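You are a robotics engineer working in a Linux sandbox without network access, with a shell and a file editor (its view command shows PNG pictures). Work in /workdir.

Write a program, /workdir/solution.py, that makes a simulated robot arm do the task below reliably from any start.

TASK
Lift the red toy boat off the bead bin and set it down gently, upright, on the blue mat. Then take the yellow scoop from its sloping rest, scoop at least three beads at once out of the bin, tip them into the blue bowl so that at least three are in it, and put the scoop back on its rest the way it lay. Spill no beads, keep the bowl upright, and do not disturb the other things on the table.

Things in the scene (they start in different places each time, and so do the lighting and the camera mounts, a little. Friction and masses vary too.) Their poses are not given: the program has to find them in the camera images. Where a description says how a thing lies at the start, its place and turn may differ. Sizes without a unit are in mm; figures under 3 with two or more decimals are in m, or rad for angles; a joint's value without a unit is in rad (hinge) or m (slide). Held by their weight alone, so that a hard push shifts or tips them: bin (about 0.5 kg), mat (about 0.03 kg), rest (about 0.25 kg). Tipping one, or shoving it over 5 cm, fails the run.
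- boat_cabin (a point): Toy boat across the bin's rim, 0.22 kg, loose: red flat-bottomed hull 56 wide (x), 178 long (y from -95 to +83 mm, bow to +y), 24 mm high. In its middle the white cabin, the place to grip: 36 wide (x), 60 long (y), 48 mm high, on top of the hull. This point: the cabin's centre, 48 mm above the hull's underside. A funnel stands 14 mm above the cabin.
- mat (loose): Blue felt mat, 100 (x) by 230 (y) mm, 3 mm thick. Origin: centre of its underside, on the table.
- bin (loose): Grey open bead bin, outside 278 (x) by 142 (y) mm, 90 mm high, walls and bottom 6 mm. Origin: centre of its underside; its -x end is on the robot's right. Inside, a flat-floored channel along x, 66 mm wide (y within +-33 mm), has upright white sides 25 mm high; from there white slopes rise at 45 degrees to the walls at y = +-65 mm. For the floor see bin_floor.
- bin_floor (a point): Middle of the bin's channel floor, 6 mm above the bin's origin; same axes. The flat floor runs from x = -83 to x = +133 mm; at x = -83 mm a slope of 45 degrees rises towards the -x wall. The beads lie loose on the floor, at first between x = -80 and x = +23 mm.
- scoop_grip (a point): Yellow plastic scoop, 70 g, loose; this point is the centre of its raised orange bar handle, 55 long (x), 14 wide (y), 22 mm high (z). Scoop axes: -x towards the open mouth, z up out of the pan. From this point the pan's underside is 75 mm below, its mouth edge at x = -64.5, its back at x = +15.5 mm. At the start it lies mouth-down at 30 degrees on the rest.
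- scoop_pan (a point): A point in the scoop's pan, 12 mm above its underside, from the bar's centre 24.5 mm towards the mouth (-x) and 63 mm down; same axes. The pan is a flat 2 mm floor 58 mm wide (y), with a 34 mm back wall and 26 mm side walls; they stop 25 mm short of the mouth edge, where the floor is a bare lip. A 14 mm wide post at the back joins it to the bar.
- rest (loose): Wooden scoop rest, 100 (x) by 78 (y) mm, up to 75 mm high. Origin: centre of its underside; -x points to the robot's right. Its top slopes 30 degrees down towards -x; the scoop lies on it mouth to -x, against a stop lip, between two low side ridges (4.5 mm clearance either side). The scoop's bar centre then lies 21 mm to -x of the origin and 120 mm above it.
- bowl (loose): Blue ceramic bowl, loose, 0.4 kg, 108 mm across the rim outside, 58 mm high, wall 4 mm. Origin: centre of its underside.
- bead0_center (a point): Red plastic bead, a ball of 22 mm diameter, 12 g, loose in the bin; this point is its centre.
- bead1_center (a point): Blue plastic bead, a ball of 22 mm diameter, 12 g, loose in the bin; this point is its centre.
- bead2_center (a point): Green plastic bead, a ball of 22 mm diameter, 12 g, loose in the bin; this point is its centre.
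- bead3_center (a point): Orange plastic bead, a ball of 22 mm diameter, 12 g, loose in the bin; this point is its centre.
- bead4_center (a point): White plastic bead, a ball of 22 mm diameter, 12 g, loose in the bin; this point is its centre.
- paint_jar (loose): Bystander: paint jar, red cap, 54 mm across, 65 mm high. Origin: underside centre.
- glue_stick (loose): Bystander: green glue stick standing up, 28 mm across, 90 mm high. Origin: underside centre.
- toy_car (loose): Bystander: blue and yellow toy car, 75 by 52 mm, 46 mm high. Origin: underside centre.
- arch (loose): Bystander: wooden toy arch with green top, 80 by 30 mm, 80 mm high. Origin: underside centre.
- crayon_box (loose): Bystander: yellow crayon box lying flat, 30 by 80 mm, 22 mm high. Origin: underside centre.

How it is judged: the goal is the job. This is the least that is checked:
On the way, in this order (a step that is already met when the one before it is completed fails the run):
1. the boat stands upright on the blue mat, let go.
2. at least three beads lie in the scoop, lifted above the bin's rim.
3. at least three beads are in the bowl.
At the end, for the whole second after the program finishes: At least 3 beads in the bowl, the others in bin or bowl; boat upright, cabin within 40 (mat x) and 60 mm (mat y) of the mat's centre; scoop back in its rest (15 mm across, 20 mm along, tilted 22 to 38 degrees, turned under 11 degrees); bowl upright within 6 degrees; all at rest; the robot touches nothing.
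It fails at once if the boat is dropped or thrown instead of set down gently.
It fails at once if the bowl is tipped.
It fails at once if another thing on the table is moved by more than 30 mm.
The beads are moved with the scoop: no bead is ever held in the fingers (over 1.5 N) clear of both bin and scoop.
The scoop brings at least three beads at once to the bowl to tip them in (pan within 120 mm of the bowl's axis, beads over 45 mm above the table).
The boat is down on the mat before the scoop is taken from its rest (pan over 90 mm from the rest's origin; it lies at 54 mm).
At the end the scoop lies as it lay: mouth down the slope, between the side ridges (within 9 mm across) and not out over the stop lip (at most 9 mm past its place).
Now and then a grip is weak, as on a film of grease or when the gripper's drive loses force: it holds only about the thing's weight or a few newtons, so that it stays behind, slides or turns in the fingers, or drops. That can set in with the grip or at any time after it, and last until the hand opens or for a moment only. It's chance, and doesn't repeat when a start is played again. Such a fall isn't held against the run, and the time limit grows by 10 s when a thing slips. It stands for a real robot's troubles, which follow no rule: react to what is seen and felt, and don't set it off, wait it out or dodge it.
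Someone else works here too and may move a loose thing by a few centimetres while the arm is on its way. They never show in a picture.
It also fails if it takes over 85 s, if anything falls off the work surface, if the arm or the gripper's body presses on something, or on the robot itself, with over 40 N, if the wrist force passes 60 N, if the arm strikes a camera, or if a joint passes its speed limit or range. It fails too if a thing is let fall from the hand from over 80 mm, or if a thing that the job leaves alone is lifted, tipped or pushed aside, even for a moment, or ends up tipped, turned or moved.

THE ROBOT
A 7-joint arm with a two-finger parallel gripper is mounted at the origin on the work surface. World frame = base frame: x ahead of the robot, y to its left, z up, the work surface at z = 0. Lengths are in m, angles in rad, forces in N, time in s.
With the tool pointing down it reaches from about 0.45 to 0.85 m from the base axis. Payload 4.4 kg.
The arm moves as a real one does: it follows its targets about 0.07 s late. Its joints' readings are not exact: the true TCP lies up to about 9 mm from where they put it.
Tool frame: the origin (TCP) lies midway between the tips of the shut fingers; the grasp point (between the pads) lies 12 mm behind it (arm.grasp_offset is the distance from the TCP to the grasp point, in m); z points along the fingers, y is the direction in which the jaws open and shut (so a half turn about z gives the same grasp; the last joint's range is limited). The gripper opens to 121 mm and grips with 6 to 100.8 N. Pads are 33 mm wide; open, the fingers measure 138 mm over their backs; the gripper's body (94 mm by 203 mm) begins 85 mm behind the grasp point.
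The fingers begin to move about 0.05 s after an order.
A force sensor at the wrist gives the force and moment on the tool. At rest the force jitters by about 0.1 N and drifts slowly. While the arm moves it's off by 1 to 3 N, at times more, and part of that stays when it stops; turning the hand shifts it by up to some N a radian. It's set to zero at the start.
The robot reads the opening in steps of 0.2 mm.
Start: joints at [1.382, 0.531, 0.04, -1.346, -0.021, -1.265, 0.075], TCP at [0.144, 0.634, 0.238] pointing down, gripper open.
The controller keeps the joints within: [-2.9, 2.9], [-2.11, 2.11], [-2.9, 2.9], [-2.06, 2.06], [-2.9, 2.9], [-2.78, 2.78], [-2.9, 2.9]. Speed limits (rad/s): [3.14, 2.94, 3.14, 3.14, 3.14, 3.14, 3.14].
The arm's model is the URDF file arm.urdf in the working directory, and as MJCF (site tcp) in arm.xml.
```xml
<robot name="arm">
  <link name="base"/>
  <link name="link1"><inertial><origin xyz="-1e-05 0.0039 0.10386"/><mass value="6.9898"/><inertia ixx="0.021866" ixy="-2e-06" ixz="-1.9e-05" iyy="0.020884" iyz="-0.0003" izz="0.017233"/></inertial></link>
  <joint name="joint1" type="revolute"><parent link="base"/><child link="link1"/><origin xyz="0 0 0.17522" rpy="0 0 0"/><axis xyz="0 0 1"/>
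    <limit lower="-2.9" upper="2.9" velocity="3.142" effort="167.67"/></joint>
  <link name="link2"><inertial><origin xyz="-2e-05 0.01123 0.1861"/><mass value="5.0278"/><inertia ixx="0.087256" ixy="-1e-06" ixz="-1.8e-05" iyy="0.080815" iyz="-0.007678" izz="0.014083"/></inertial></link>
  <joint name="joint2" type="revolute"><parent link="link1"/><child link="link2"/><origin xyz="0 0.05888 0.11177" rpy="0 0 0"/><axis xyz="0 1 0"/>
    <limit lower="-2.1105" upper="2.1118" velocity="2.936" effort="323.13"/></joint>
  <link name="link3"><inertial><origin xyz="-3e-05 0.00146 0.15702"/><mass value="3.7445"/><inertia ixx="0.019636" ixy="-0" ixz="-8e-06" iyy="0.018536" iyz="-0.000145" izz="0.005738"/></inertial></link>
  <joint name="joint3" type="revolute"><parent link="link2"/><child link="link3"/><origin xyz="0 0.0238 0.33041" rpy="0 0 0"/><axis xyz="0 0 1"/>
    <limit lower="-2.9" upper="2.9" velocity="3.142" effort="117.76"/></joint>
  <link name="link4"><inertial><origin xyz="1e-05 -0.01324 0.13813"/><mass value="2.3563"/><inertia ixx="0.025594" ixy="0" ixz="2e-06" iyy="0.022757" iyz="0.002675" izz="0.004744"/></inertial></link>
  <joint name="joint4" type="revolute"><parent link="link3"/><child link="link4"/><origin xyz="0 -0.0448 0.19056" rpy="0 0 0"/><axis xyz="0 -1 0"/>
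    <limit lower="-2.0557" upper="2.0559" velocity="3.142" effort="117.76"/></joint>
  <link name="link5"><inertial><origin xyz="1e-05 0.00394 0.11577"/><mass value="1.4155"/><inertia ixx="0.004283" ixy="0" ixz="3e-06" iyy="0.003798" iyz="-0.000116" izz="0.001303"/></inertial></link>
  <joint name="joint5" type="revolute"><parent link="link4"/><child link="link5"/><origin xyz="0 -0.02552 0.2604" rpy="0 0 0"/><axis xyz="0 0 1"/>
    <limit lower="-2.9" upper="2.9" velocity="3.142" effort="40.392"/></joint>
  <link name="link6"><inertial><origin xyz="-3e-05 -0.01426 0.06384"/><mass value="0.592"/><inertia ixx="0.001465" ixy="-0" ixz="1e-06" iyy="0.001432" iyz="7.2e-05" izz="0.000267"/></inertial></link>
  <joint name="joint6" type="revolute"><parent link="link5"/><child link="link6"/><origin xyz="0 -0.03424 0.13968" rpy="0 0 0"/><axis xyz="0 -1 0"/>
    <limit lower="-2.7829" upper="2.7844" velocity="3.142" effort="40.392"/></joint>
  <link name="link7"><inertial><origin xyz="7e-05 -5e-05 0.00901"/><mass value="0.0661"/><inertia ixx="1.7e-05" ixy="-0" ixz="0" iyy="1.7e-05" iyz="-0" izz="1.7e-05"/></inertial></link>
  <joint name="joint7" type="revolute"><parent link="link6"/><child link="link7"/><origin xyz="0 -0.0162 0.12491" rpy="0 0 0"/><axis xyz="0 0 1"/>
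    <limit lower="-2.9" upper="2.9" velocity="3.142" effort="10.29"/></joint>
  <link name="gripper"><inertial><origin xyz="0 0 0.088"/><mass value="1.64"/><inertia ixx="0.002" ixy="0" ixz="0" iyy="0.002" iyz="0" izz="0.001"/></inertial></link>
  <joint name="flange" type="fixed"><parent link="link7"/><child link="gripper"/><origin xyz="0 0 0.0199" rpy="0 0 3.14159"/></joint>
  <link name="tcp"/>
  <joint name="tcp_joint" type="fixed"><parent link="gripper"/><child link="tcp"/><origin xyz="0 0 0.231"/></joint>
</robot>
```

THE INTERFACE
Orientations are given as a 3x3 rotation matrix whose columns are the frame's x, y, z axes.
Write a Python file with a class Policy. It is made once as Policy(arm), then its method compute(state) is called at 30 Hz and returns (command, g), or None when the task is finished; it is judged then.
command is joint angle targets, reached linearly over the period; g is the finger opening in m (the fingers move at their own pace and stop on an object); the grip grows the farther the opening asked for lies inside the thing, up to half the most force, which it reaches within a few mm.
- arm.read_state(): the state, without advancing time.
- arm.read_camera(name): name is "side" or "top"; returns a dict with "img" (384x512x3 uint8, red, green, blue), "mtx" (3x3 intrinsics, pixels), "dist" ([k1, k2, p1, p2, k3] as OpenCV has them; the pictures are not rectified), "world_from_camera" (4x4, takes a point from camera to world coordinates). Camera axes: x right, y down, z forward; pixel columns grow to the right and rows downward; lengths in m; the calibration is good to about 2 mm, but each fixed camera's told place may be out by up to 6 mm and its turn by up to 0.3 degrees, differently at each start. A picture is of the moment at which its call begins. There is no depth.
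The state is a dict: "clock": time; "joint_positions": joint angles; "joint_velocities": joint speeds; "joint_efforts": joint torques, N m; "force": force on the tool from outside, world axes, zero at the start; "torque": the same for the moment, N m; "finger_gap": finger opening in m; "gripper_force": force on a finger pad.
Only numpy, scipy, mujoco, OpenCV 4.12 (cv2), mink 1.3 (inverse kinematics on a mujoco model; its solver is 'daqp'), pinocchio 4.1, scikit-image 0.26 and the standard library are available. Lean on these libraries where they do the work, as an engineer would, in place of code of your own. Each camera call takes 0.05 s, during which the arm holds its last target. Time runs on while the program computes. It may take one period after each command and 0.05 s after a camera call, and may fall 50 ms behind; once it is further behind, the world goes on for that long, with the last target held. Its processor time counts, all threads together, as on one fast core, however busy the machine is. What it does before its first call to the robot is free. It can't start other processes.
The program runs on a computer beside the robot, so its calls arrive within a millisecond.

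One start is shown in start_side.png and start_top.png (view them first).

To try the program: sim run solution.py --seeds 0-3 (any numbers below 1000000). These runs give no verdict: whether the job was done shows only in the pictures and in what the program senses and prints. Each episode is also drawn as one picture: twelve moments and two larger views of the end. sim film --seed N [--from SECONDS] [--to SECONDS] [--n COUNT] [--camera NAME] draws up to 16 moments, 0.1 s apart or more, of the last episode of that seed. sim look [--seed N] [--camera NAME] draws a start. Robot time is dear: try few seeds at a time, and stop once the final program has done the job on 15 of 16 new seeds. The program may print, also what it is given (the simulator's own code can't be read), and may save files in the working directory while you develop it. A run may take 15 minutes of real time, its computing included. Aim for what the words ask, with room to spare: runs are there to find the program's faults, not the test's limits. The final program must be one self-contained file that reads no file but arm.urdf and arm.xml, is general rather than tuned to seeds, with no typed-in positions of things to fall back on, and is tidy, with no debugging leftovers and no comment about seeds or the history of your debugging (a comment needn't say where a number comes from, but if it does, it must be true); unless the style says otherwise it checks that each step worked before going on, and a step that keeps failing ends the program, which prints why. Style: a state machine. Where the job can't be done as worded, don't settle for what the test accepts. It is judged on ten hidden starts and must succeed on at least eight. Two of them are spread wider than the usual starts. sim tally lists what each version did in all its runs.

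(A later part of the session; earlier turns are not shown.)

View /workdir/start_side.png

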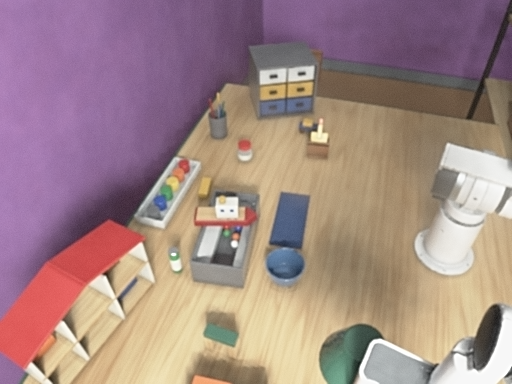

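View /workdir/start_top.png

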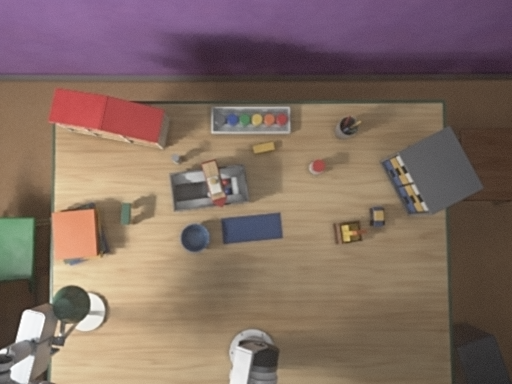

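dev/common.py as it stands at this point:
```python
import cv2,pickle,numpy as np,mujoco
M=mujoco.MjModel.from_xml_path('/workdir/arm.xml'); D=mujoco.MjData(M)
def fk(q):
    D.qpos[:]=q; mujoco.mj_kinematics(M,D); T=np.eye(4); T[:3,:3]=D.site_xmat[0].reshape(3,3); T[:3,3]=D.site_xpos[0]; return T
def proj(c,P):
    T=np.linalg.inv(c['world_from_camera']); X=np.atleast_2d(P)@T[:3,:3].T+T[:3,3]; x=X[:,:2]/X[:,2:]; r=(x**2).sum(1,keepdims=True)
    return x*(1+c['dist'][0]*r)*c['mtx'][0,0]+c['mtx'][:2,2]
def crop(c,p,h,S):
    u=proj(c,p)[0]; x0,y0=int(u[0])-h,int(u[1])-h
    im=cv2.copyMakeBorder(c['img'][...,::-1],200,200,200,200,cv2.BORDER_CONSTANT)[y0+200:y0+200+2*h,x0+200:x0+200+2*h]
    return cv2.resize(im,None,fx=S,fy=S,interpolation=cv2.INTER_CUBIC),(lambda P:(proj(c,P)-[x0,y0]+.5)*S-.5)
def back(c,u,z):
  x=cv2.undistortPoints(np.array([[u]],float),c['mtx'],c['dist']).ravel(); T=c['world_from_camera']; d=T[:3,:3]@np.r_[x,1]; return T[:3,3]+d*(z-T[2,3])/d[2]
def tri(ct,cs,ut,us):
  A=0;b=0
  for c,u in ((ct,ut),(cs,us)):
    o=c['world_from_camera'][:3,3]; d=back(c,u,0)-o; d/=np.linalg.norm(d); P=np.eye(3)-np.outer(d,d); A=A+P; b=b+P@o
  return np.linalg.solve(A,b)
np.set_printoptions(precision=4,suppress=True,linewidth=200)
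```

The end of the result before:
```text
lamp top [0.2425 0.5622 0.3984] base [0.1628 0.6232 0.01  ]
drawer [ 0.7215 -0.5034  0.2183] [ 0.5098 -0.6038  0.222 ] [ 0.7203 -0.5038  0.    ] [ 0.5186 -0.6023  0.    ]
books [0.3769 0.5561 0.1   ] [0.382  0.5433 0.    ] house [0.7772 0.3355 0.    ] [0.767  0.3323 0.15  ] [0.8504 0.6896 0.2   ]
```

```bash
cd /workdir/dev; cat > col.py <<'E'
from common import *
S=[pickle.load(open(f'starts/s{i}.pkl','rb')) for i in range(12)]
rows=[]
for i,n in ((1,'top'),(6,'top'),(11,'top'),(1,'side'),(6,'side'),(9,'side')):
    c=S[i][n][0]; im=c['img'].astype(np.float32)
    g=np.stack(np.meshgrid(np.linspace(.3,.75,20),np.linspace(-.45,.45,30),[0]),-1).reshape(-1,3); u=proj(c,g).round().astype(int)
    ok=(u[:,1]<384)
    w=np.median(im[u[ok,1],u[ok,0]],0); print(i,n,w)
    N=cv2.GaussianBlur(im,(0,0),.6)/w+.03; r,g,b=np.log(N).transpose(2,0,1)
    sl=(slice(130,280),slice(130,390)) if n=='top' else (slice(120,360),slice(130,370))
    f=lambda a,lo,hi: cv2.applyColorMap((np.clip((a-lo)/(hi-lo),0,1)*255).astype(np.uint8),cv2.COLORMAP_TURBO)
    rows.append(np.hstack([cv2.resize(x[sl],(480,280 if n=='top' else 440),interpolation=cv2.INTER_LINEAR) for x in (c['img'][...,::-1],f(b-r,-.25,1.25),f(r-g,-.4,.8),f(g-b,-.4,.8))]))
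cv2.imwrite('a.png',np.vstack(rows))
E
python col.py
```

View /workdir/dev/a.png

```text
1 top [159. 133. 104.]
6 top [140. 118.  98.]
11 top [170. 141. 111.]
1 side [118.  99.  79.]
6 side [147. 122.  99.]
9 side [201. 168. 135.]
```

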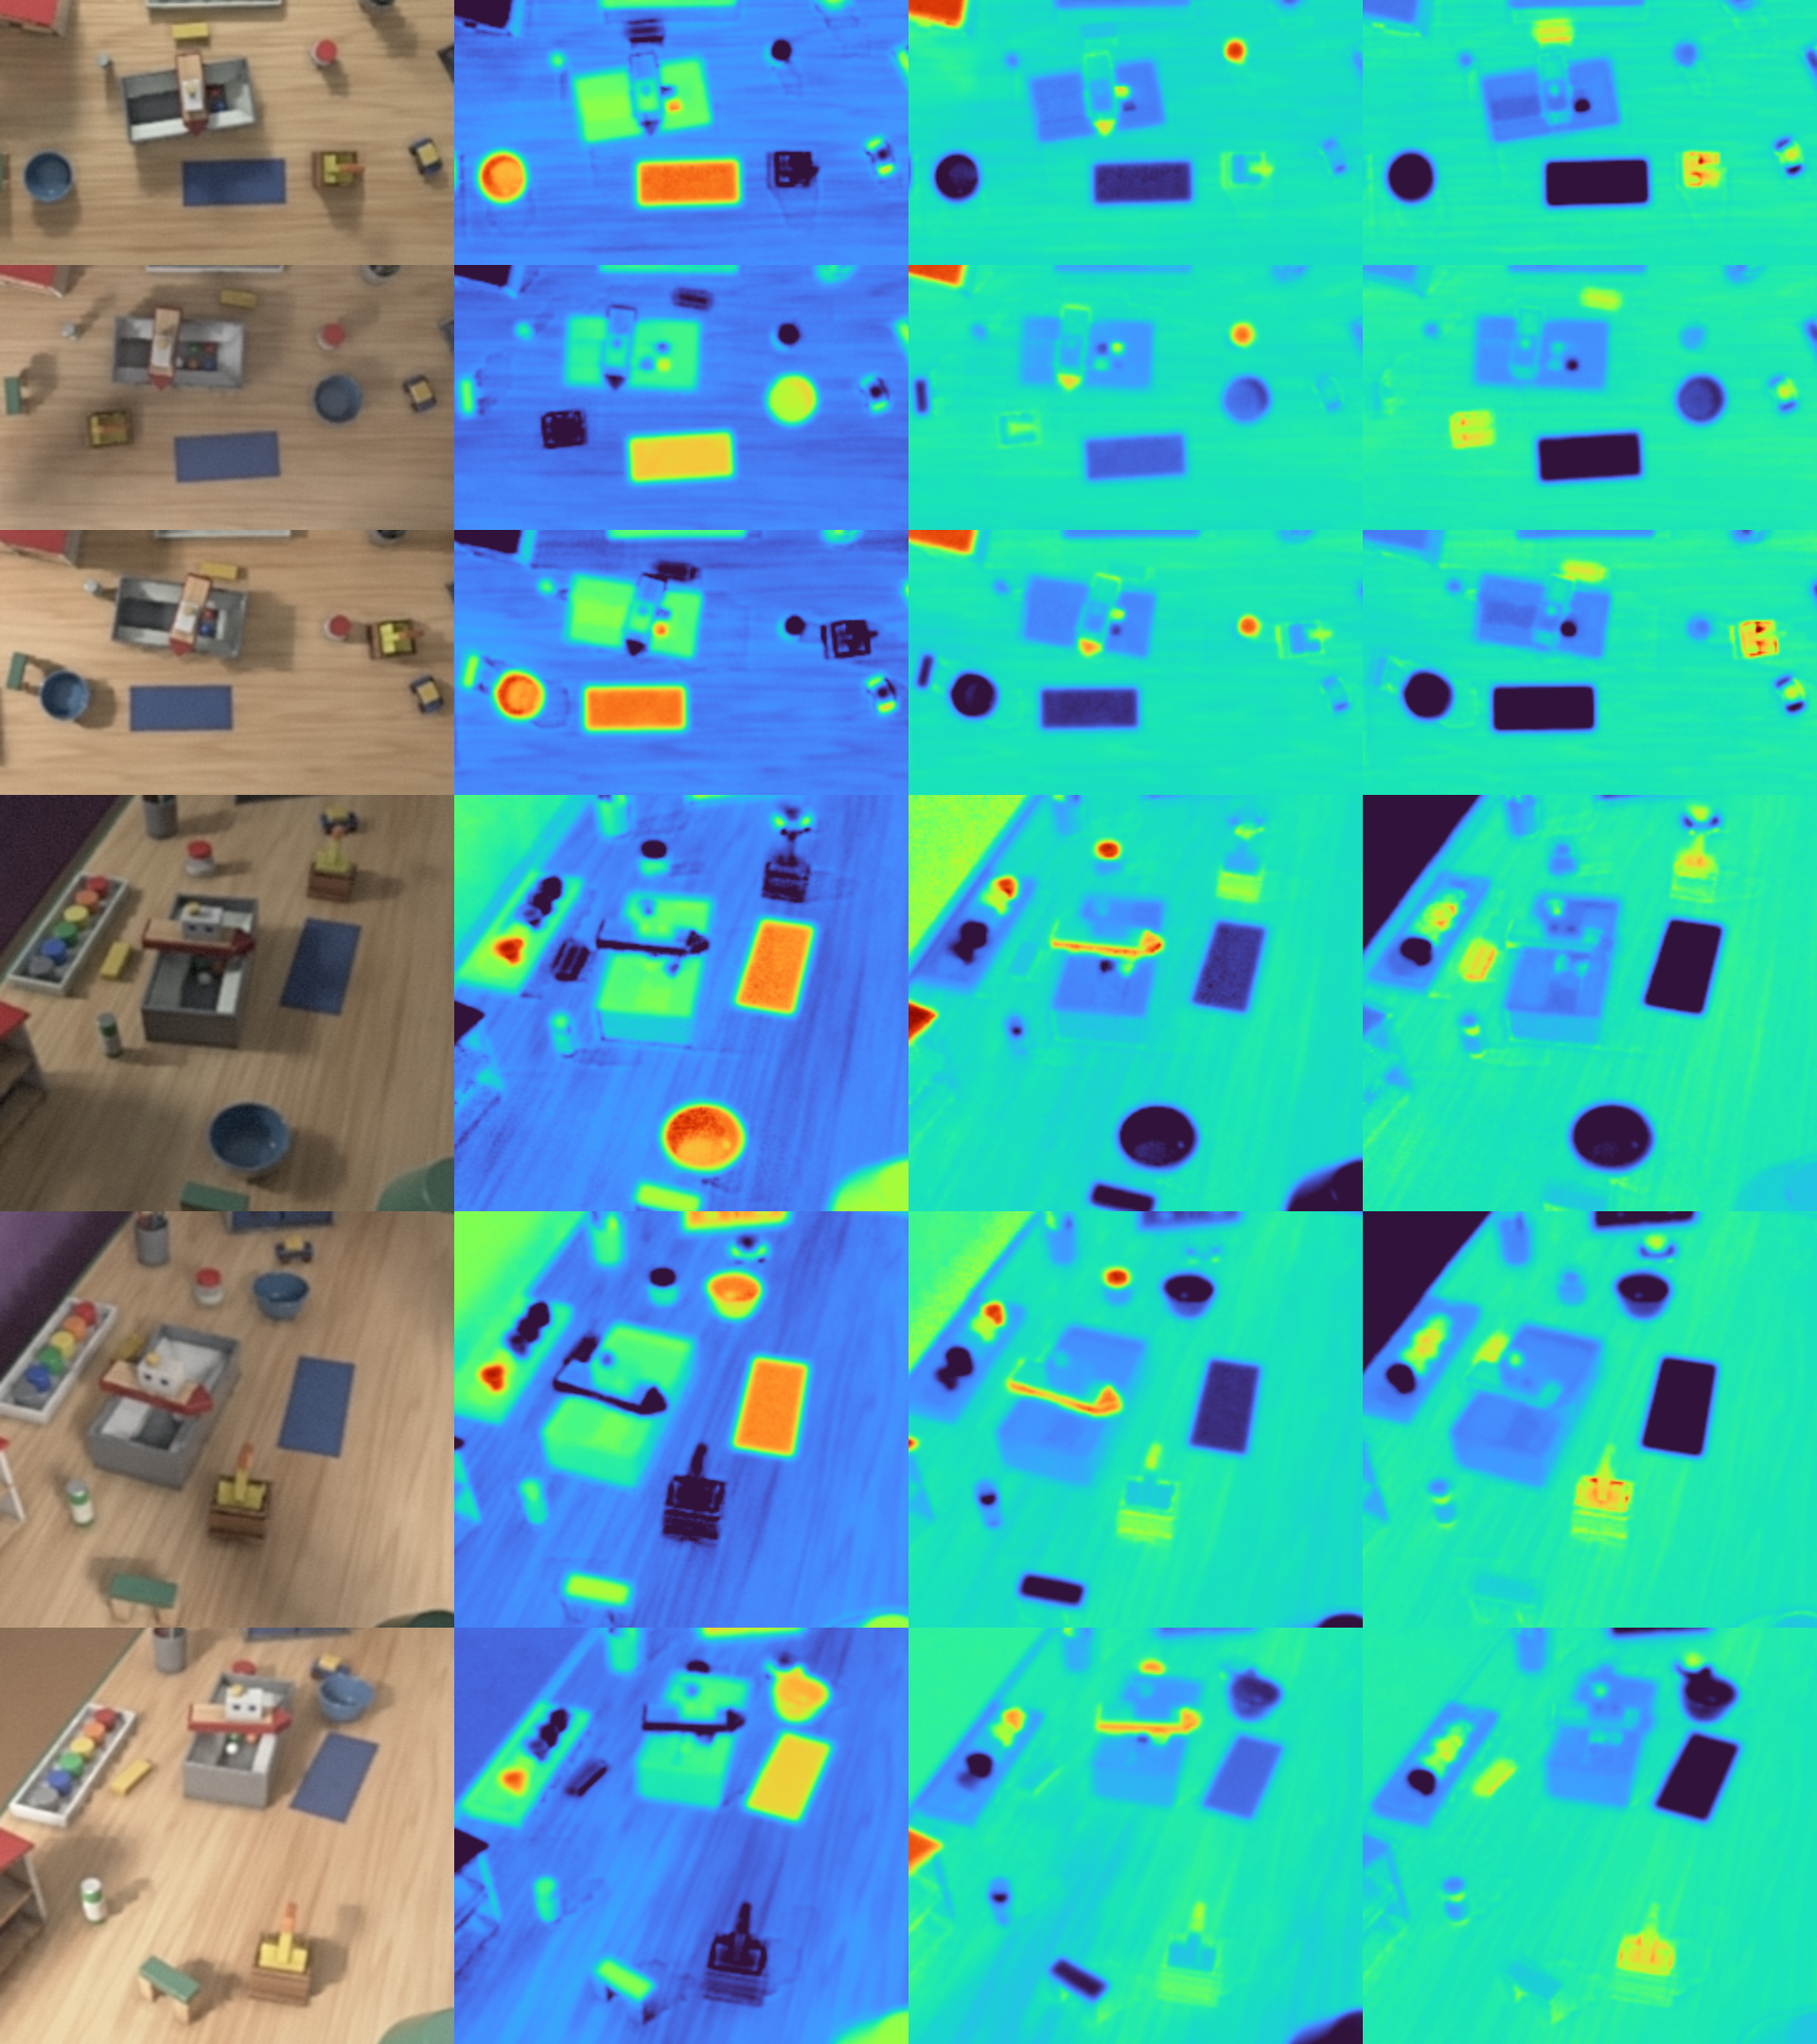

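```bash
cd /workdir/dev; cat > p1_head.py <<'E'
"""Move the boat to the mat, scoop beads into the bowl, put the scoop back.

Scene   fits the outlines of simple solid models to both cameras' pictures. One
        Kalman filter holds the things' poses, the cameras' mounting errors and
        the joints' offsets; the gripper's white housing ties arm and cameras.
Motion  turns poses of the hand into smooth joint targets.
Policy  is the state machine. Each state is a generator that yields one command
        a period, checks its own result and returns the state that comes next.

The hand frame has its origin between the pads, y along the jaws' travel and z
up the fingers. Lengths are in m, angles in rad.
"""
import itertools
from collections import deque, namedtuple

import cv2
import mink
import mujoco
import numpy as np
from scipy.spatial.transform import Rotation

cv2.setNumThreads(1)

MM = 1e-3
DEG = np.pi / 180
PERIOD = 1 / 30
CAMERAS = ("top", "side")


# ---------------------------------------------------------------- geometry

def pose(x=0.0, y=0.0, z=0.0, yaw=0.0, pitch=0.0, roll=0.0):
    T = np.eye(4)
    T[:3, :3] = Rotation.from_euler("ZYX", [yaw, pitch, roll]).as_matrix()
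    T[:3, 3] = x, y, z
    return T


def coordinates(T):
    """The inverse of pose()."""
    return np.r_[T[:3, 3], Rotation.from_matrix(T[:3, :3]).as_euler("ZYX")]


def apply(T, points):
    return np.asarray(points) @ T[:3, :3].T + T[:3, 3]


def shifted(T, x=0.0, y=0.0, z=0.0):
    """T moved along the world's axes."""
    return pose(x, y, z) @ T


def wrap(angle, span=2 * np.pi):
    return (angle + span / 2) % span - span / 2


def ramp(value, zero, one):
    return np.clip((value - zero) / (one - zero), 0, 1)


def box(xs, ys, zs):
    return np.array(list(itertools.product(xs, ys, zs))) * MM


def prism(corners, zs):
    return np.array([(x, y, z) for x, y in corners for z in zs]) * MM


def ring(radius, z, count=24):
    turn = np.linspace(0, 2 * np.pi, count, endpoint=False)
    return np.c_[radius * np.cos(turn), radius * np.sin(turn), np.full(count, z)] * MM


def rounded_box(half_x, half_y, radius, zs):
    arc = [(half_x - radius * (1 - np.cos(a)), half_y - radius * (1 - np.sin(a)))
           for a in np.linspace(0, np.pi / 2, 4)]
    return prism([(sx * x, sy * y) for x, y in arc for sx in (-1, 1) for sy in (-1, 1)], zs)


# Each thing is a list of convex parts, (tint, corners), in its own frame. The
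# boat's origin is under its cabin, the scoop's is the centre of its bar. Sizes
# that the task does not give were read from pictures.
SHAPES = {
    "mat": [("blue", box((-50, 50), (-115, 115), (0, 3)))],
    "bowl": [("blue", np.r_[ring(54, 58), ring(49, 30), ring(35, 0)])],
    "bin": [("grey", box(*sides)) for sides in (
        ((-139, 139), (-71, -65), (0, 90)), ((-139, 139), (65, 71), (0, 90)),
        ((-139, -133), (-71, 71), (0, 90)), ((133, 139), (-71, 71), (0, 90)),
        ((-136, 136), (-68, 68), (0, 6)))],
    "boat": [("red", prism([(-28, -95), (28, -95), (28, 55), (0, 83), (-28, 55)], (0, 24))),
             ("white", box((-18, 18), (-30, 30), (24, 72)))],
    "rest": [("brown", np.r_[box((-50, 50), (-39, 39), (0,)), box((-50,), (-39, 39), (24,)),
                             box((50,), (-39, 39), (75,))])],
    "scoop": [("orange", box((-27.5, 27.5), (-7, 7), (-11, 11))),
              ("yellow", box((15.5, 27.5), (-7, 7), (-62, -11))),
              ("yellow", box((13.5, 15.5), (-29, 29), (-75, -41))),
              ("yellow", box((-64.5, 15.5), (-29, 29), (-75, -73))),
              ("yellow", box((-39.5, 15.5), (-29, -27), (-75, -49))),
              ("yellow", box((-39.5, 15.5), (27, 29), (-75, -49)))],
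    "housing": [("bright", rounded_box(30, 100, 12, (97, 213)))],
}
BIN_RIM = 90 * MM
BOWL_RIM = 58 * MM
MAT_TOP = 3 * MM
REST_SLOPE = 30 * DEG
SCOOP_ON_REST = pose(-21 * MM, 0, 120 * MM, pitch=-REST_SLOPE)
E
cat > p2_scene.py <<'E'


# -------------------------------------------------------------- perception

def sample(image, pixels):
    """The image's values at pixels, an array of shape (m, n, 2)."""
    return cv2.remap(image, pixels.astype(np.float32), None, cv2.INTER_LINEAR,
                     borderMode=cv2.BORDER_REPLICATE)


class Picture:
    """One camera's picture, with colours taken relative to the table's wood,
    which cancels both the colour of the light and the shadows."""

    def __init__(self, camera, shot, correction, wood=None):
        self.camera, self.shot = camera, shot
        self.correct(correction)
        image = shot["img"].astype(np.float32)
        if wood is None:
            table = np.mgrid[0.3:0.75:20j, -0.45:0.45:30j, 0:0:1j].reshape(3, -1).T
            wood = np.median(sample(image, self.project(table)[None])[0], axis=0)
        self.wood = wood
        r, g, b = cv2.split(cv2.GaussianBlur(image, (0, 0), 0.6) / wood + 0.03)
        self.light = (r + g + b) / 3
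        self.cool, self.red, self.yellow = np.log(b / r), np.log(r / g), np.log(g / b)
        # Edges are located in linear mixes of the colours, where blur does not shift them.
        self.mix = {"blue": b - r, "grey": b - r, "white": b - r, "red": r - g, "orange": r - g,
                    "brown": r - g, "yellow": g - b, "bright": 0.3 * b}
        self.likeness = {
            "blue": ramp(self.cool, 0.45, 0.7),
            "grey": ramp(self.cool, 0.08, 0.25) * ramp(self.cool, 0.8, 0.6),
            "white": ramp(self.cool, 0.08, 0.25) * ramp(self.light, 0.5, 0.9),
            "red": ramp(self.red, -0.1, 0.25),
            "orange": ramp(self.red, 0.04, 0.2),
            "brown": ramp(self.red, 0.03, 0.12),
            "yellow": ramp(self.yellow, 0.15, 0.35)}

    def correct(self, correction):
        """Apply a mounting error: shift, turn and relative focal length."""
        told = self.shot["world_from_camera"]
        self.centre = told[:3, 3] + correction[:3]
        self.axes = cv2.Rodrigues(correction[3:6])[0] @ told[:3, :3]
        self.matrix = self.shot["mtx"] @ np.diag([1 + correction[6], 1 + correction[6], 1])

    def project(self, points, slopes=False):
        """Pixels of world points and, if asked, their derivatives by those points."""
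        pixels, jacobian = cv2.projectPoints((points - self.centre) @ self.axes, np.zeros(3),
                                             np.zeros(3), self.matrix, self.shot["dist"])
        if slopes:
            return pixels[:, 0], jacobian[:, 3:6].reshape(-1, 2, 3) @ self.axes.T
        return pixels[:, 0]

    def unproject(self, pixels, height):
        flat = cv2.undistortPoints(np.reshape(pixels, (-1, 1, 2)).astype(float), self.matrix,
                                   self.shot["dist"])[:, 0]
        rays = np.c_[flat, np.ones(len(flat))] @ self.axes.T
        return self.centre + rays * (height - self.centre[2]) / rays[:, 2:]


Outline = namedtuple("Outline", "points pixels slopes normals tints")
Sighting = namedtuple("Sighting", "name errors weights jacobian")


def grid(radius, step):
    line = np.arange(-round(radius / step), round(radius / step) + 1) * step
    return np.array(list(itertools.product(line, line)))


def lookup(images, tints, pixels):
    """Sample each outline point's row of pixels in the image for its tint."""
    values = np.empty(pixels.shape[:2], np.float32)
    for tint in set(tints):
        values[tints == tint] = sample(images[tint], pixels[tints == tint])
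    return values


class Scene:
    """The estimate of where everything is, and of the cameras' and joints' errors."""

    CAMERA_SPREAD = [3.5 * MM] * 3 + [0.15 * DEG] * 3 + [0.002]
    JOINT_SPREAD = [0.003] * 7
    STANDING = (0.03, 0.03, 0.5 * MM, 0.3, 0.003, 0.003)
    NUDGED = (1.5 * MM, 1.5 * MM, 0, 0.5 * DEG, 0, 0)
    EDGE_NOISE = 0.6                  # pixels, for one point of an outline
    OUTLINE_BIAS = (0.2, 0.2, 0.5)    # pixels: a whole outline's shift and swelling
    JOINTS = slice(14, 21)

    def __init__(self, grasp_offset):
        self.tcp_from_hand = pose(z=-grasp_offset, roll=np.pi)
        self.slot = {name: slice(21 + 6 * i, 27 + 6 * i) for i, name in enumerate(SHAPES)}
        spread = np.r_[self.CAMERA_SPREAD * 2, self.JOINT_SPREAD, np.full(6 * len(SHAPES), 1e-4)]
        self.mean, self.cov = np.zeros(len(spread)), np.diag(spread ** 2)
        self.known, self.held = {"housing"}, {"housing"}
        self.wood = [None] * len(CAMERAS)
        self.pictures, self.joints, self.hand = [], None, None
        self.build_model()

    def build_model(self):
        """A MuJoCo model of arm and things, for finding out what hides what."""
        spec = mujoco.MjSpec.from_file("arm.xml")
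        links = [spec.body(f"link{i}") for i in range(1, 8)] + [spec.body("gripper")]
        for link, child, radius in zip(links, links[1:], (0.09, 0.11, 0.1, 0.07, 0.06, 0.06, 0.035)):
            link.add_geom(type=mujoco.mjtGeom.mjGEOM_CAPSULE, size=[radius, 0, 0],
                          fromto=np.r_[0, 0, 0, child.pos * (0.7 if child is links[-2] else 1)])
        links[5].add_geom(type=mujoco.mjtGeom.mjGEOM_CAPSULE, size=[0.055, 0, 0],
                          fromto=[0, -0.05, 0, 0, 0.06, 0])
        links[7].add_geom(type=mujoco.mjtGeom.mjGEOM_BOX, pos=[-0.05, 0, 0.12], size=[0.022, 0.016, 0.022])
        for finger in ("finger0", "finger1"):
            links[7].add_geom(name=finger, type=mujoco.mjtGeom.mjGEOM_BOX, pos=[0, 0.06, 0.18],
                              size=[0.017, 0.005, 0.052])
        for name, parts in SHAPES.items():
            body = spec.worldbody.add_body(name=name, mocap=True)
            for i, (_, corners) in enumerate(parts):
                spec.add_mesh(name=f"{name}{i}", uservert=corners.ravel())
                body.add_geom(name=f"{name}{i}", type=mujoco.mjtGeom.mjGEOM_MESH, meshname=f"{name}{i}")
        self.model = spec.compile()
        self.data = mujoco.MjData(self.model)
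        self.alike = {(name, tint): [self.model.geom(f"{name}{i}").id
                                     for i, part in enumerate(parts) if part[0] == tint]
                      for name, parts in SHAPES.items() for tint, _ in parts}

    # ---- the estimate

    @property
    def joint_offsets(self):
        return self.mean[self.JOINTS]

    def relative(self, name):
        """A thing's pose in the hand if it is held, or else in the world."""
        return pose(*self.mean[self.slot[name]])

    def __getitem__(self, name):
        return self.hand @ self.relative(name) if name in self.held else self.relative(name)

    def place(self, name, T, spread=STANDING, held=False):
        """Forget what was known of a thing's pose and start again from T."""
        slot = self.slot[name]
        self.mean[slot] = coordinates(T)
        self.cov[slot, :] = self.cov[:, slot] = 0
        self.loosen(name, spread)
        self.known.add(name)
        (self.held.add if held else self.held.discard)(name)

    def loosen(self, name, spread):
        self.cov[self.slot[name], self.slot[name]] += np.diag(np.square(spread))

    def observe(self, shots, state):
        self.joints = state["joint_positions"]
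        for sign, finger in ((1, "finger0"), (-1, "finger1")):
            self.model.geom(finger).pos[1] = sign * (state["finger_gap"] / 2 + 4 * MM)
        self.pictures = [Picture(i, shot, self.mean[7 * i:7 * i + 7], self.wood[i])
                         for i, shot in enumerate(shots)]
        self.wood = [picture.wood for picture in self.pictures]
        self.arrange()

    def arrange(self):
        """Bring the cameras and the model in line with the estimate."""
        for i, picture in enumerate(self.pictures):
            picture.correct(self.mean[7 * i:7 * i + 7])
        self.data.qpos[:] = self.joints + self.joint_offsets
        mujoco.mj_kinematics(self.model, self.data)
        tcp = np.eye(4)
        tcp[:3, :3], tcp[:3, 3] = self.data.site_xmat[0].reshape(3, 3), self.data.site_xpos[0]
        self.hand = tcp @ self.tcp_from_hand
        for i, name in enumerate(SHAPES):
            T = self[name] if name in self.known else pose(z=-5)
            self.data.mocap_pos[i] = T[:3, 3]
            mujoco.mju_mat2Quat(self.data.mocap_quat[i], T[:3, :3].ravel())
        mujoco.mj_kinematics(self.model, self.data)

    # ---- what the cameras should see

    def cast(self, picture, points):
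        """The geom first met towards each point, and how far in front of it that is."""
        rays = points - picture.centre
        ranges = np.linalg.norm(rays, axis=1)
        geoms, hits = np.empty(len(rays), np.int32), np.empty(len(rays))
        mujoco.mj_multiRay(self.model, self.data, picture.centre, (rays / ranges[:, None]).ravel(),
                           None, True, -1, geoms, hits, None, len(rays), 10.0)
        return geoms, np.where(geoms < 0, -np.inf, ranges - hits)

    def outline(self, name, picture, spacing=1.5):
        """Points along the visible outlines of a thing's parts, spacing pixels apart."""
        T, points, normals, tints = self[name], [], [], []
        for tint, corners in SHAPES[name]:
            corners = apply(T, corners)
            pixels = picture.project(corners)
            first = cv2.convexHull(pixels.astype(np.float32), returnPoints=False)[:, 0]
            second = np.roll(first, -1)
            sides = pixels[second] - pixels[first]
            lengths = np.linalg.norm(sides, axis=1) + 1e-9
            ends = np.cumsum(lengths)
            along = np.arange(spacing / 2, ends[-1], spacing)
            side = np.searchsorted(ends, along)
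            share = ((ends[side] - along) / lengths[side])[:, None]
            points.append(corners[first[side]] * share + corners[second[side]] * (1 - share))
            normals.append(sides[side, ::-1] * [1, -1] / lengths[side, None])
            tints += [tint] * len(side)
        points, normals, tints = np.vstack(points), np.vstack(normals), np.array(tints)
        pixels, slopes = picture.project(points, slopes=True)
        depth = (points - picture.centre) @ picture.axes[:, 2:]
        outward = normals @ picture.axes[:, :2].T * depth / picture.matrix[0, 0]
        inner, _ = self.cast(picture, points - 0.4 * outward)
        keep = np.all((pixels > 4) & (pixels < np.array(picture.light.shape[::-1]) - 5), axis=1)
        for distance in (0.5, 2.5):
            outer, in_front = self.cast(picture, points + distance * outward)
            keep &= in_front < 15 * MM
            for tint in set(tints):
                alike = self.alike[name, tint]
                keep &= (tints != tint) | (np.isin(inner, alike) & ~np.isin(outer, alike))
        return Outline(*(a[keep] for a in (points, pixels, slopes, normals, tints)))

    # ---- coarse search

    def search(self, name, guesses, radius, step, cameras=(0, 1)):
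        """Slide each guess over the horizontal. Returns the best (score, pose); the
        score is the mean contrast in tint across the outline, 1 at best."""
        saved, best = self.mean[self.slot[name]].copy(), (-1.0, guesses[0])
        shifts = grid(radius, step)
        for guess in guesses:
            self.mean[self.slot[name]] = coordinates(guess)
            self.arrange()
            total, count = np.zeros(len(shifts)), 10
            for picture in (self.pictures[i] for i in cameras):
                edge = self.outline(name, picture, spacing=3)
                if len(edge.points):
                    pixels = edge.pixels[:, None] + shifts @ edge.slopes[:, :, :2].transpose(0, 2, 1)
                    across = edge.normals[:, None]
                    total += (lookup(picture.likeness, edge.tints, pixels - 1.3 * across)
                              - lookup(picture.likeness, edge.tints, pixels + 2.2 * across)).sum(0)
                    count += len(edge.points)
            if total.max() / count > best[0]:
                best = total.max() / count, shifted(guess, *shifts[total.argmax()])
        self.mean[self.slot[name]] = saved
        return best

    def blobs(self, tint, size, height, count):
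        """The places within reach where the top camera sees the most of a tint."""
        top = self.pictures[0]
        blur = size / 3 * top.matrix[0, 0] / top.centre[2]
        level = cv2.GaussianBlur(top.likeness[tint], (0, 0), blur)
        rows, columns = np.nonzero((level >= cv2.dilate(level, np.ones((7, 7)))) & (level > 0.1))
        if not len(rows):
            return []
        places = top.unproject(np.c_[columns, rows], height)[np.argsort(-level[rows, columns])]
        return [p for p in places if p[0] > 0.15 and 0.3 < np.hypot(p[0], p[1]) < 0.85][:count]

    def discover(self, name, guesses, radius, cameras=(0, 1)):
        """Look for a thing near rough guesses. Returns its score if it is found."""
        if not guesses:
            return 0.0
        self.place(name, guesses[0])
        _, rough = self.search(name, guesses, radius, 6 * MM, cameras)
        score, found = self.search(name, turned(rough, 4 * DEG, 4 * DEG), 6 * MM, 2 * MM, cameras)
        self.place(name, found)
        self.arrange()
        return score

    # ---- fine fit

    def sight(self, name, picture, play):
        """Measure the image edge at each outline point, first letting the whole
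        outline slide by up to play pixels."""
        edge = self.outline(name, picture)
        if len(edge.points) < 8:
            return None
        across = edge.normals[:, None]
        scale = 0.06 * (0.4 + sample(picture.light, edge.pixels[:, None]))

        def contrast(pixels):
            return (lookup(picture.mix, edge.tints, pixels - 0.8 * across)
                    - lookup(picture.mix, edge.tints, pixels + 0.8 * across)) / scale

        slides = grid(play, 1.0)
        fit = np.tanh(contrast(edge.pixels[:, None] + slides) / 2).mean(0)
        slide = slides[np.argmax(fit - 0.002 * np.sum(slides ** 2, axis=1))]
        offsets = np.arange(-2.5, 2.6, 0.5)
        profile = contrast((edge.pixels + slide)[:, None] + offsets[:, None] * across)
        peak = 1 + profile[:, 1:-1].argmax(1)
        before, top, after = (profile[np.arange(len(peak)), peak + k] for k in (-1, 0, 1))
        bend = np.minimum(before - 2 * top + after, -1e-6)
        errors = edge.normals @ slide + offsets[peak] + 0.25 * np.clip((before - after) / bend, -2, 2)
        weights = ramp(top, 0.25, 1.2) * (top >= np.maximum(before, after))
        return Sighting(name, errors, weights, self.jacobian(name, picture, edge))

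    def jacobian(self, name, picture, edge):
        """How the outline moves outwards with the estimate, and with its own bias."""
        push = np.einsum("ni,nij->nj", edge.normals, edge.slopes)

        def turn(origin, axis):
            return np.cross(edge.points - origin, push) @ axis

        J = np.zeros((len(push), len(self.mean)))
        zoom = np.sum(edge.normals * (edge.pixels - picture.matrix[:2, 2]), axis=1)
        J[:, 7 * picture.camera:7 * picture.camera + 7] = np.c_[-push, -turn(picture.centre, np.eye(3)), zoom]
        parent, T = self.hand[:3, :3] if name in self.held else np.eye(3), self[name]
        yaw = self.mean[self.slot[name]][3]
        axes = np.c_[parent[:, 2], parent @ [-np.sin(yaw), np.cos(yaw), 0], T[:3, 0]]
        J[:, self.slot[name]] = np.c_[push @ parent, turn(T[:3, 3], axes)]
        if name in self.held:
            J[:, self.JOINTS] = np.transpose([turn(*joint) for joint in zip(self.data.xanchor, self.data.xaxis)])
        return np.c_[J, edge.normals, np.ones(len(push))]

    def fit(self, names, plays=(2, 0)):
        """Update the estimate from the outlines of the named things. Returns for each
        the share of its visible outline that lies on an edge in the pictures."""
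        prior, information, size = self.mean.copy(), np.linalg.inv(self.cov), len(self.mean)
        bias_information = np.diag(np.power(self.OUTLINE_BIAS, -2))
        for play in plays:
            self.arrange()
            sightings = [s for name in names for picture in self.pictures
                         if (s := self.sight(name, picture, play))]
            misfits = [np.zeros(len(s.errors)) for s in sightings]
            for tolerance in (2.0, 1.0, 0.7, 0.6):
                H, b, biases = information.copy(), information @ (prior - self.mean), []
                for s, misfit in zip(sightings, misfits):
                    weighted = s.jacobian.T * s.weights / (1 + (misfit / tolerance) ** 2) / self.EDGE_NOISE ** 2
                    system = weighted @ np.c_[s.jacobian[:, :size], s.errors, s.jacobian[:, size:]]
                    bias = np.linalg.solve(system[size:, -3:] + bias_information, system[size:, :-3])
                    reduced = system[:size, :-3] - system[:size, -3:] @ bias
                    H, b = H + reduced[:, :-1], b + reduced[:, -1]
                    biases.append(bias)
                step = np.linalg.solve(H, b)
                misfits = [s.errors - s.jacobian @ np.r_[step, bias @ np.r_[-step, 1]]
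                           for s, bias in zip(sightings, biases)]
            self.mean += step
        self.cov = np.linalg.inv(H)
        self.arrange()
        matched = {name: [] for name in names}
        for s, misfit in zip(sightings, misfits):
            matched[s.name].extend((s.weights > 0.1) & (np.abs(misfit) < 1))
        return {name: np.sum(hits) / (len(hits) + 5) for name, hits in matched.items()}


def turned(T, limit, step):
    """T turned about the vertical through its origin, in steps, by up to the limit."""
    count = round(limit / step)
    turns = (pose(yaw=i * step) for i in sorted(range(-count, count + 1), key=abs))
    return [shifted(turn @ shifted(T, *-T[:3, 3]), *T[:3, 3]) for turn in turns]
E
cat > vis.py <<'E'
import cv2,numpy as np
def overlay(sc,name,cam,h=45,S=5,names=None):
    p=sc.pictures[cam]; sc.arrange()
    import sys; sol=sys.modules[type(sc).__module__]
    c=sol.apply(sc[name],np.vstack([k for _,k in sol.SHAPES[name]]).mean(0))
    u=p.project(c[None])[0]; x0,y0=int(np.clip(u[0],-100,600))-h,int(np.clip(u[1],-100,480))-h
    im=cv2.copyMakeBorder(p.shot['img'][...,::-1],250,250,250,250,cv2.BORDER_CONSTANT)[y0+250:y0+250+2*h,x0+250:x0+250+2*h]
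    im=cv2.resize(im,None,fx=S,fy=S,interpolation=cv2.INTER_CUBIC)
    for n in names or sc.known:
        e=sc.outline(n,p)
        for u in e.pixels: cv2.circle(im,tuple(np.round(((u-[x0,y0]+.5)*S-.5)*8).astype(int)),8,(0,255,0) if n!='rest' else (255,255,0),-1,cv2.LINE_AA,3)
    return im
E
cat > t1.py <<'E'
import os; os.environ['OMP_NUM_THREADS']='1'; os.environ['OPENBLAS_NUM_THREADS']='1'
import sys,time,pickle,numpy as np,cv2
os.chdir('/workdir'); open('dev/sc.py','w').write(open('dev/p1_head.py').read()+open('dev/p2_scene.py').read())
from sc import *; from vis import *
np.set_printoptions(precision=1,suppress=True,linewidth=200)
def survey(s):
    r={}; top=(0,)
    blue=s.blobs('blue',.1,0,3)
    r['mat']=s.discover('mat',[T for p in blue for T in turned(pose(p[0],p[1]),24*DEG,8*DEG)],.04,top)
    r['bowl']=s.discover('bowl',[pose(p[0],p[1]) for p in s.blobs('blue',.06,.058,5)],.03,top)
    r['bin']=s.discover('bin',[T for p in s.blobs('grey',.2,.09,2) for T in turned(pose(p[0],p[1],yaw=np.pi/2),24*DEG,8*DEG)],.06,top)
    s.fit(['mat','bowl','bin'],(7,2))
    r['boat']=s.discover('boat',[T for x in (-.05,.05) for T in turned(s['bin']@pose(x,0,BIN_RIM),24*DEG,8*DEG)],.05)
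    r['scoop']=s.discover('scoop',[T for p in s.blobs('yellow',.06,.06,3) for T in turned(pose(p[0],p[1],yaw=np.pi/2)@SCOOP_ON_REST,20*DEG,10*DEG)],.03)
    s.place('rest',s['scoop']@np.linalg.inv(SCOOP_ON_REST))
    return r,s.fit(['boat','scoop','rest'],(2,0,0))
if __name__=='__main__':
  out=[]
  for i in range(12):
    d=pickle.load(open(f'dev/starts/s{i}.pkl','rb')); s=Scene(.0115); t=time.process_time()
    s.observe([d[n][0] for n in CAMERAS],d['state']); r,q=survey(s)
    print(i,'%.2f'%(time.process_time()-t),{k:round(float(v),2) for k,v in r.items()},{k:round(float(v),2) for k,v in q.items()})
    u=[1e3,1e3,1e3,1/DEG,1/DEG,1/DEG]
    print('   scoop in rest',coordinates(np.linalg.inv(s['rest']@SCOOP_ON_REST)@s['scoop'])*u,'rest',coordinates(s['rest'])*u,'boat in bin',coordinates(np.linalg.inv(s['bin'])@s['boat'])*u)
    if i in (0,1,6,9): out.append(np.hstack([overlay(s,'bin',0,48,5),overlay(s,'bin',1,60,4),overlay(s,'scoop',0,24,10),overlay(s,'rest',1,40,6),overlay(s,'bowl',1,30,8)]))
  cv2.imwrite('dev/a.png',np.vstack(out))
E
python t1.py
```

```text
0 0.30 {'mat': 0.37, 'bowl': 0.34, 'bin': 0.61, 'boat': 0.42, 'scoop': 0.44} {'boat': 0.7, 'scoop': 0.47, 'rest': 0.43}
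   scoop in rest [ 7.7  0.8 -4.5  1.6 -0.   1. ] rest [587.3 390.   -0.1  83.    0.    0. ] boat in bin [18.1  6.  89.2  4.7  0.1  0. ]
1 0.32 {'mat': 0.38, 'bowl': 0.39, 'bin': 0.69, 'boat': 0.36, 'scoop': 0.4} {'boat': 0.63, 'scoop': 0.62, 'rest': 0.52}
   scoop in rest [ 5.2 -0.5 -2.9  2.6 -0.1  1.5] rest [ 459.1 -257.3   -0.2   92.2    0.     0. ] boat in bin [-10.9   2.9  88.8  -2.3  -0.1  -0. ]
2 0.27 {'mat': 0.38, 'bowl': 0.47, 'bin': 0.61, 'boat': 0.46, 'scoop': 0.39} {'boat': 0.78, 'scoop': 0.5, 'rest': 0.54}
   scoop in rest [-0.2  1.5  0.2  3.  -0.1  1.8] rest [498.  344.7  -0.1  94.6  -0.   -0. ] boat in bin [  5.3   9.1  89.8 -10.9   0.1  -0. ]
3 0.27 {'mat': 0.38, 'bowl': 0.31, 'bin': 0.54, 'boat': 0.43, 'scoop': 0.29} {'boat': 0.73, 'scoop': 0.53, 'rest': 0.54}
   scoop in rest [ 4.9 -4.4 -2.8 -4.4 -0.1 -2.6] rest [ 385.7 -332.4    0.    99.    -0.     0. ] boat in bin [-24.8   3.8  90.   -7.1   0.   -0. ]
4 0.27 {'mat': 0.37, 'bowl': 0.33, 'bin': 0.48, 'boat': 0.38, 'scoop': 0.33} {'boat': 0.69, 'scoop': 0.47, 'rest': 0.6}
   scoop in rest [ 3.1  2.6 -1.7  5.3 -0.2  3.1] rest [ 458.2 -241.3   -0.1   87.4    0.     0. ] boat in bin [ 5.9 -1.  89.  -7.7 -0.1  0. ]
5 0.29 {'mat': 0.37, 'bowl': 0.36, 'bin': 0.66, 'boat': 0.33, 'scoop': 0.4} {'boat': 0.62, 'scoop': 0.46, 'rest': 0.49}
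   scoop in rest [ 0.  -4.3  0.   1.2 -0.   0.6] rest [525.5 392.9  -0.1  96.7  -0.   -0. ] boat in bin [-25.3   1.5  89.  -10.2   0.   -0. ]
6 0.28 {'mat': 0.35, 'bowl': 0.28, 'bin': 0.59, 'boat': 0.4, 'scoop': 0.38} {'boat': 0.69, 'scoop': 0.49, 'rest': 0.26}
   scoop in rest [-2.5  3.1  1.3  2.9 -0.1  1.8] rest [484.3 230.9   0.  100.6   0.   -0. ] boat in bin [28.7  1.3 89.2 -4.1  0.  -0.1]
7 0.29 {'mat': 0.37, 'bowl': 0.36, 'bin': 0.64, 'boat': 0.45, 'scoop': 0.31} {'boat': 0.69, 'scoop': 0.58, 'rest': 0.12}
   scoop in rest [  2.  -18.6  -1.    7.8  -0.3   4.5] rest [ 555.7 -248.8   -0.    88.5    0.     0. ] boat in bin [-10.4   9.   90.    7.2   0.   -0. ]
8 0.30 {'mat': 0.39, 'bowl': 0.36, 'bin': 0.64, 'boat': 0.43, 'scoop': 0.31} {'boat': 0.76, 'scoop': 0.6, 'rest': 0.27}
   scoop in rest [ 5.   3.9 -2.8  4.1 -0.1  2.4] rest [ 514.8 -300.3   -0.    88.8    0.     0. ] boat in bin [22.2 -0.6 89.7 -2.6  0.1  0. ]
9 0.28 {'mat': 0.38, 'bowl': 0.39, 'bin': 0.63, 'boat': 0.41, 'scoop': 0.36} {'boat': 0.74, 'scoop': 0.54, 'rest': 0.24}
   scoop in rest [ 2.6 -3.7 -1.4 -4.7 -0.1 -2.8] rest [423.1 318.3  -0.   98.1   0.    0. ] boat in bin [13.6  7.5 89.4 10.8 -0.  -0. ]
10 0.26 {'mat': 0.35, 'bowl': 0.29, 'bin': 0.59, 'boat': 0.35, 'scoop': 0.33} {'boat': 0.71, 'scoop': 0.52, 'rest': 0.2}
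   scoop in rest [ 4.1 -4.8 -2.4 -4.2 -0.1 -2.5] rest [ 523.6 -288.4   -0.   100.3    0.     0. ] boat in bin [ 0.8 -3.3 88.9  9.1 -0.  -0.1]
11 0.25 {'mat': 0.39, 'bowl': 0.41, 'bin': 0.63, 'boat': 0.39, 'scoop': 0.26} {'boat': 0.66, 'scoop': 0.46, 'rest': 0.45}
   scoop in rest [ 5.   2.4 -2.8  7.5 -0.3  4.4] rest [ 596.4 -372.8   -0.    95.9    0.     0. ] boat in bin [-18.9  11.   89.6  -8.8   0.1   0. ]
```

View /workdir/dev/a.png

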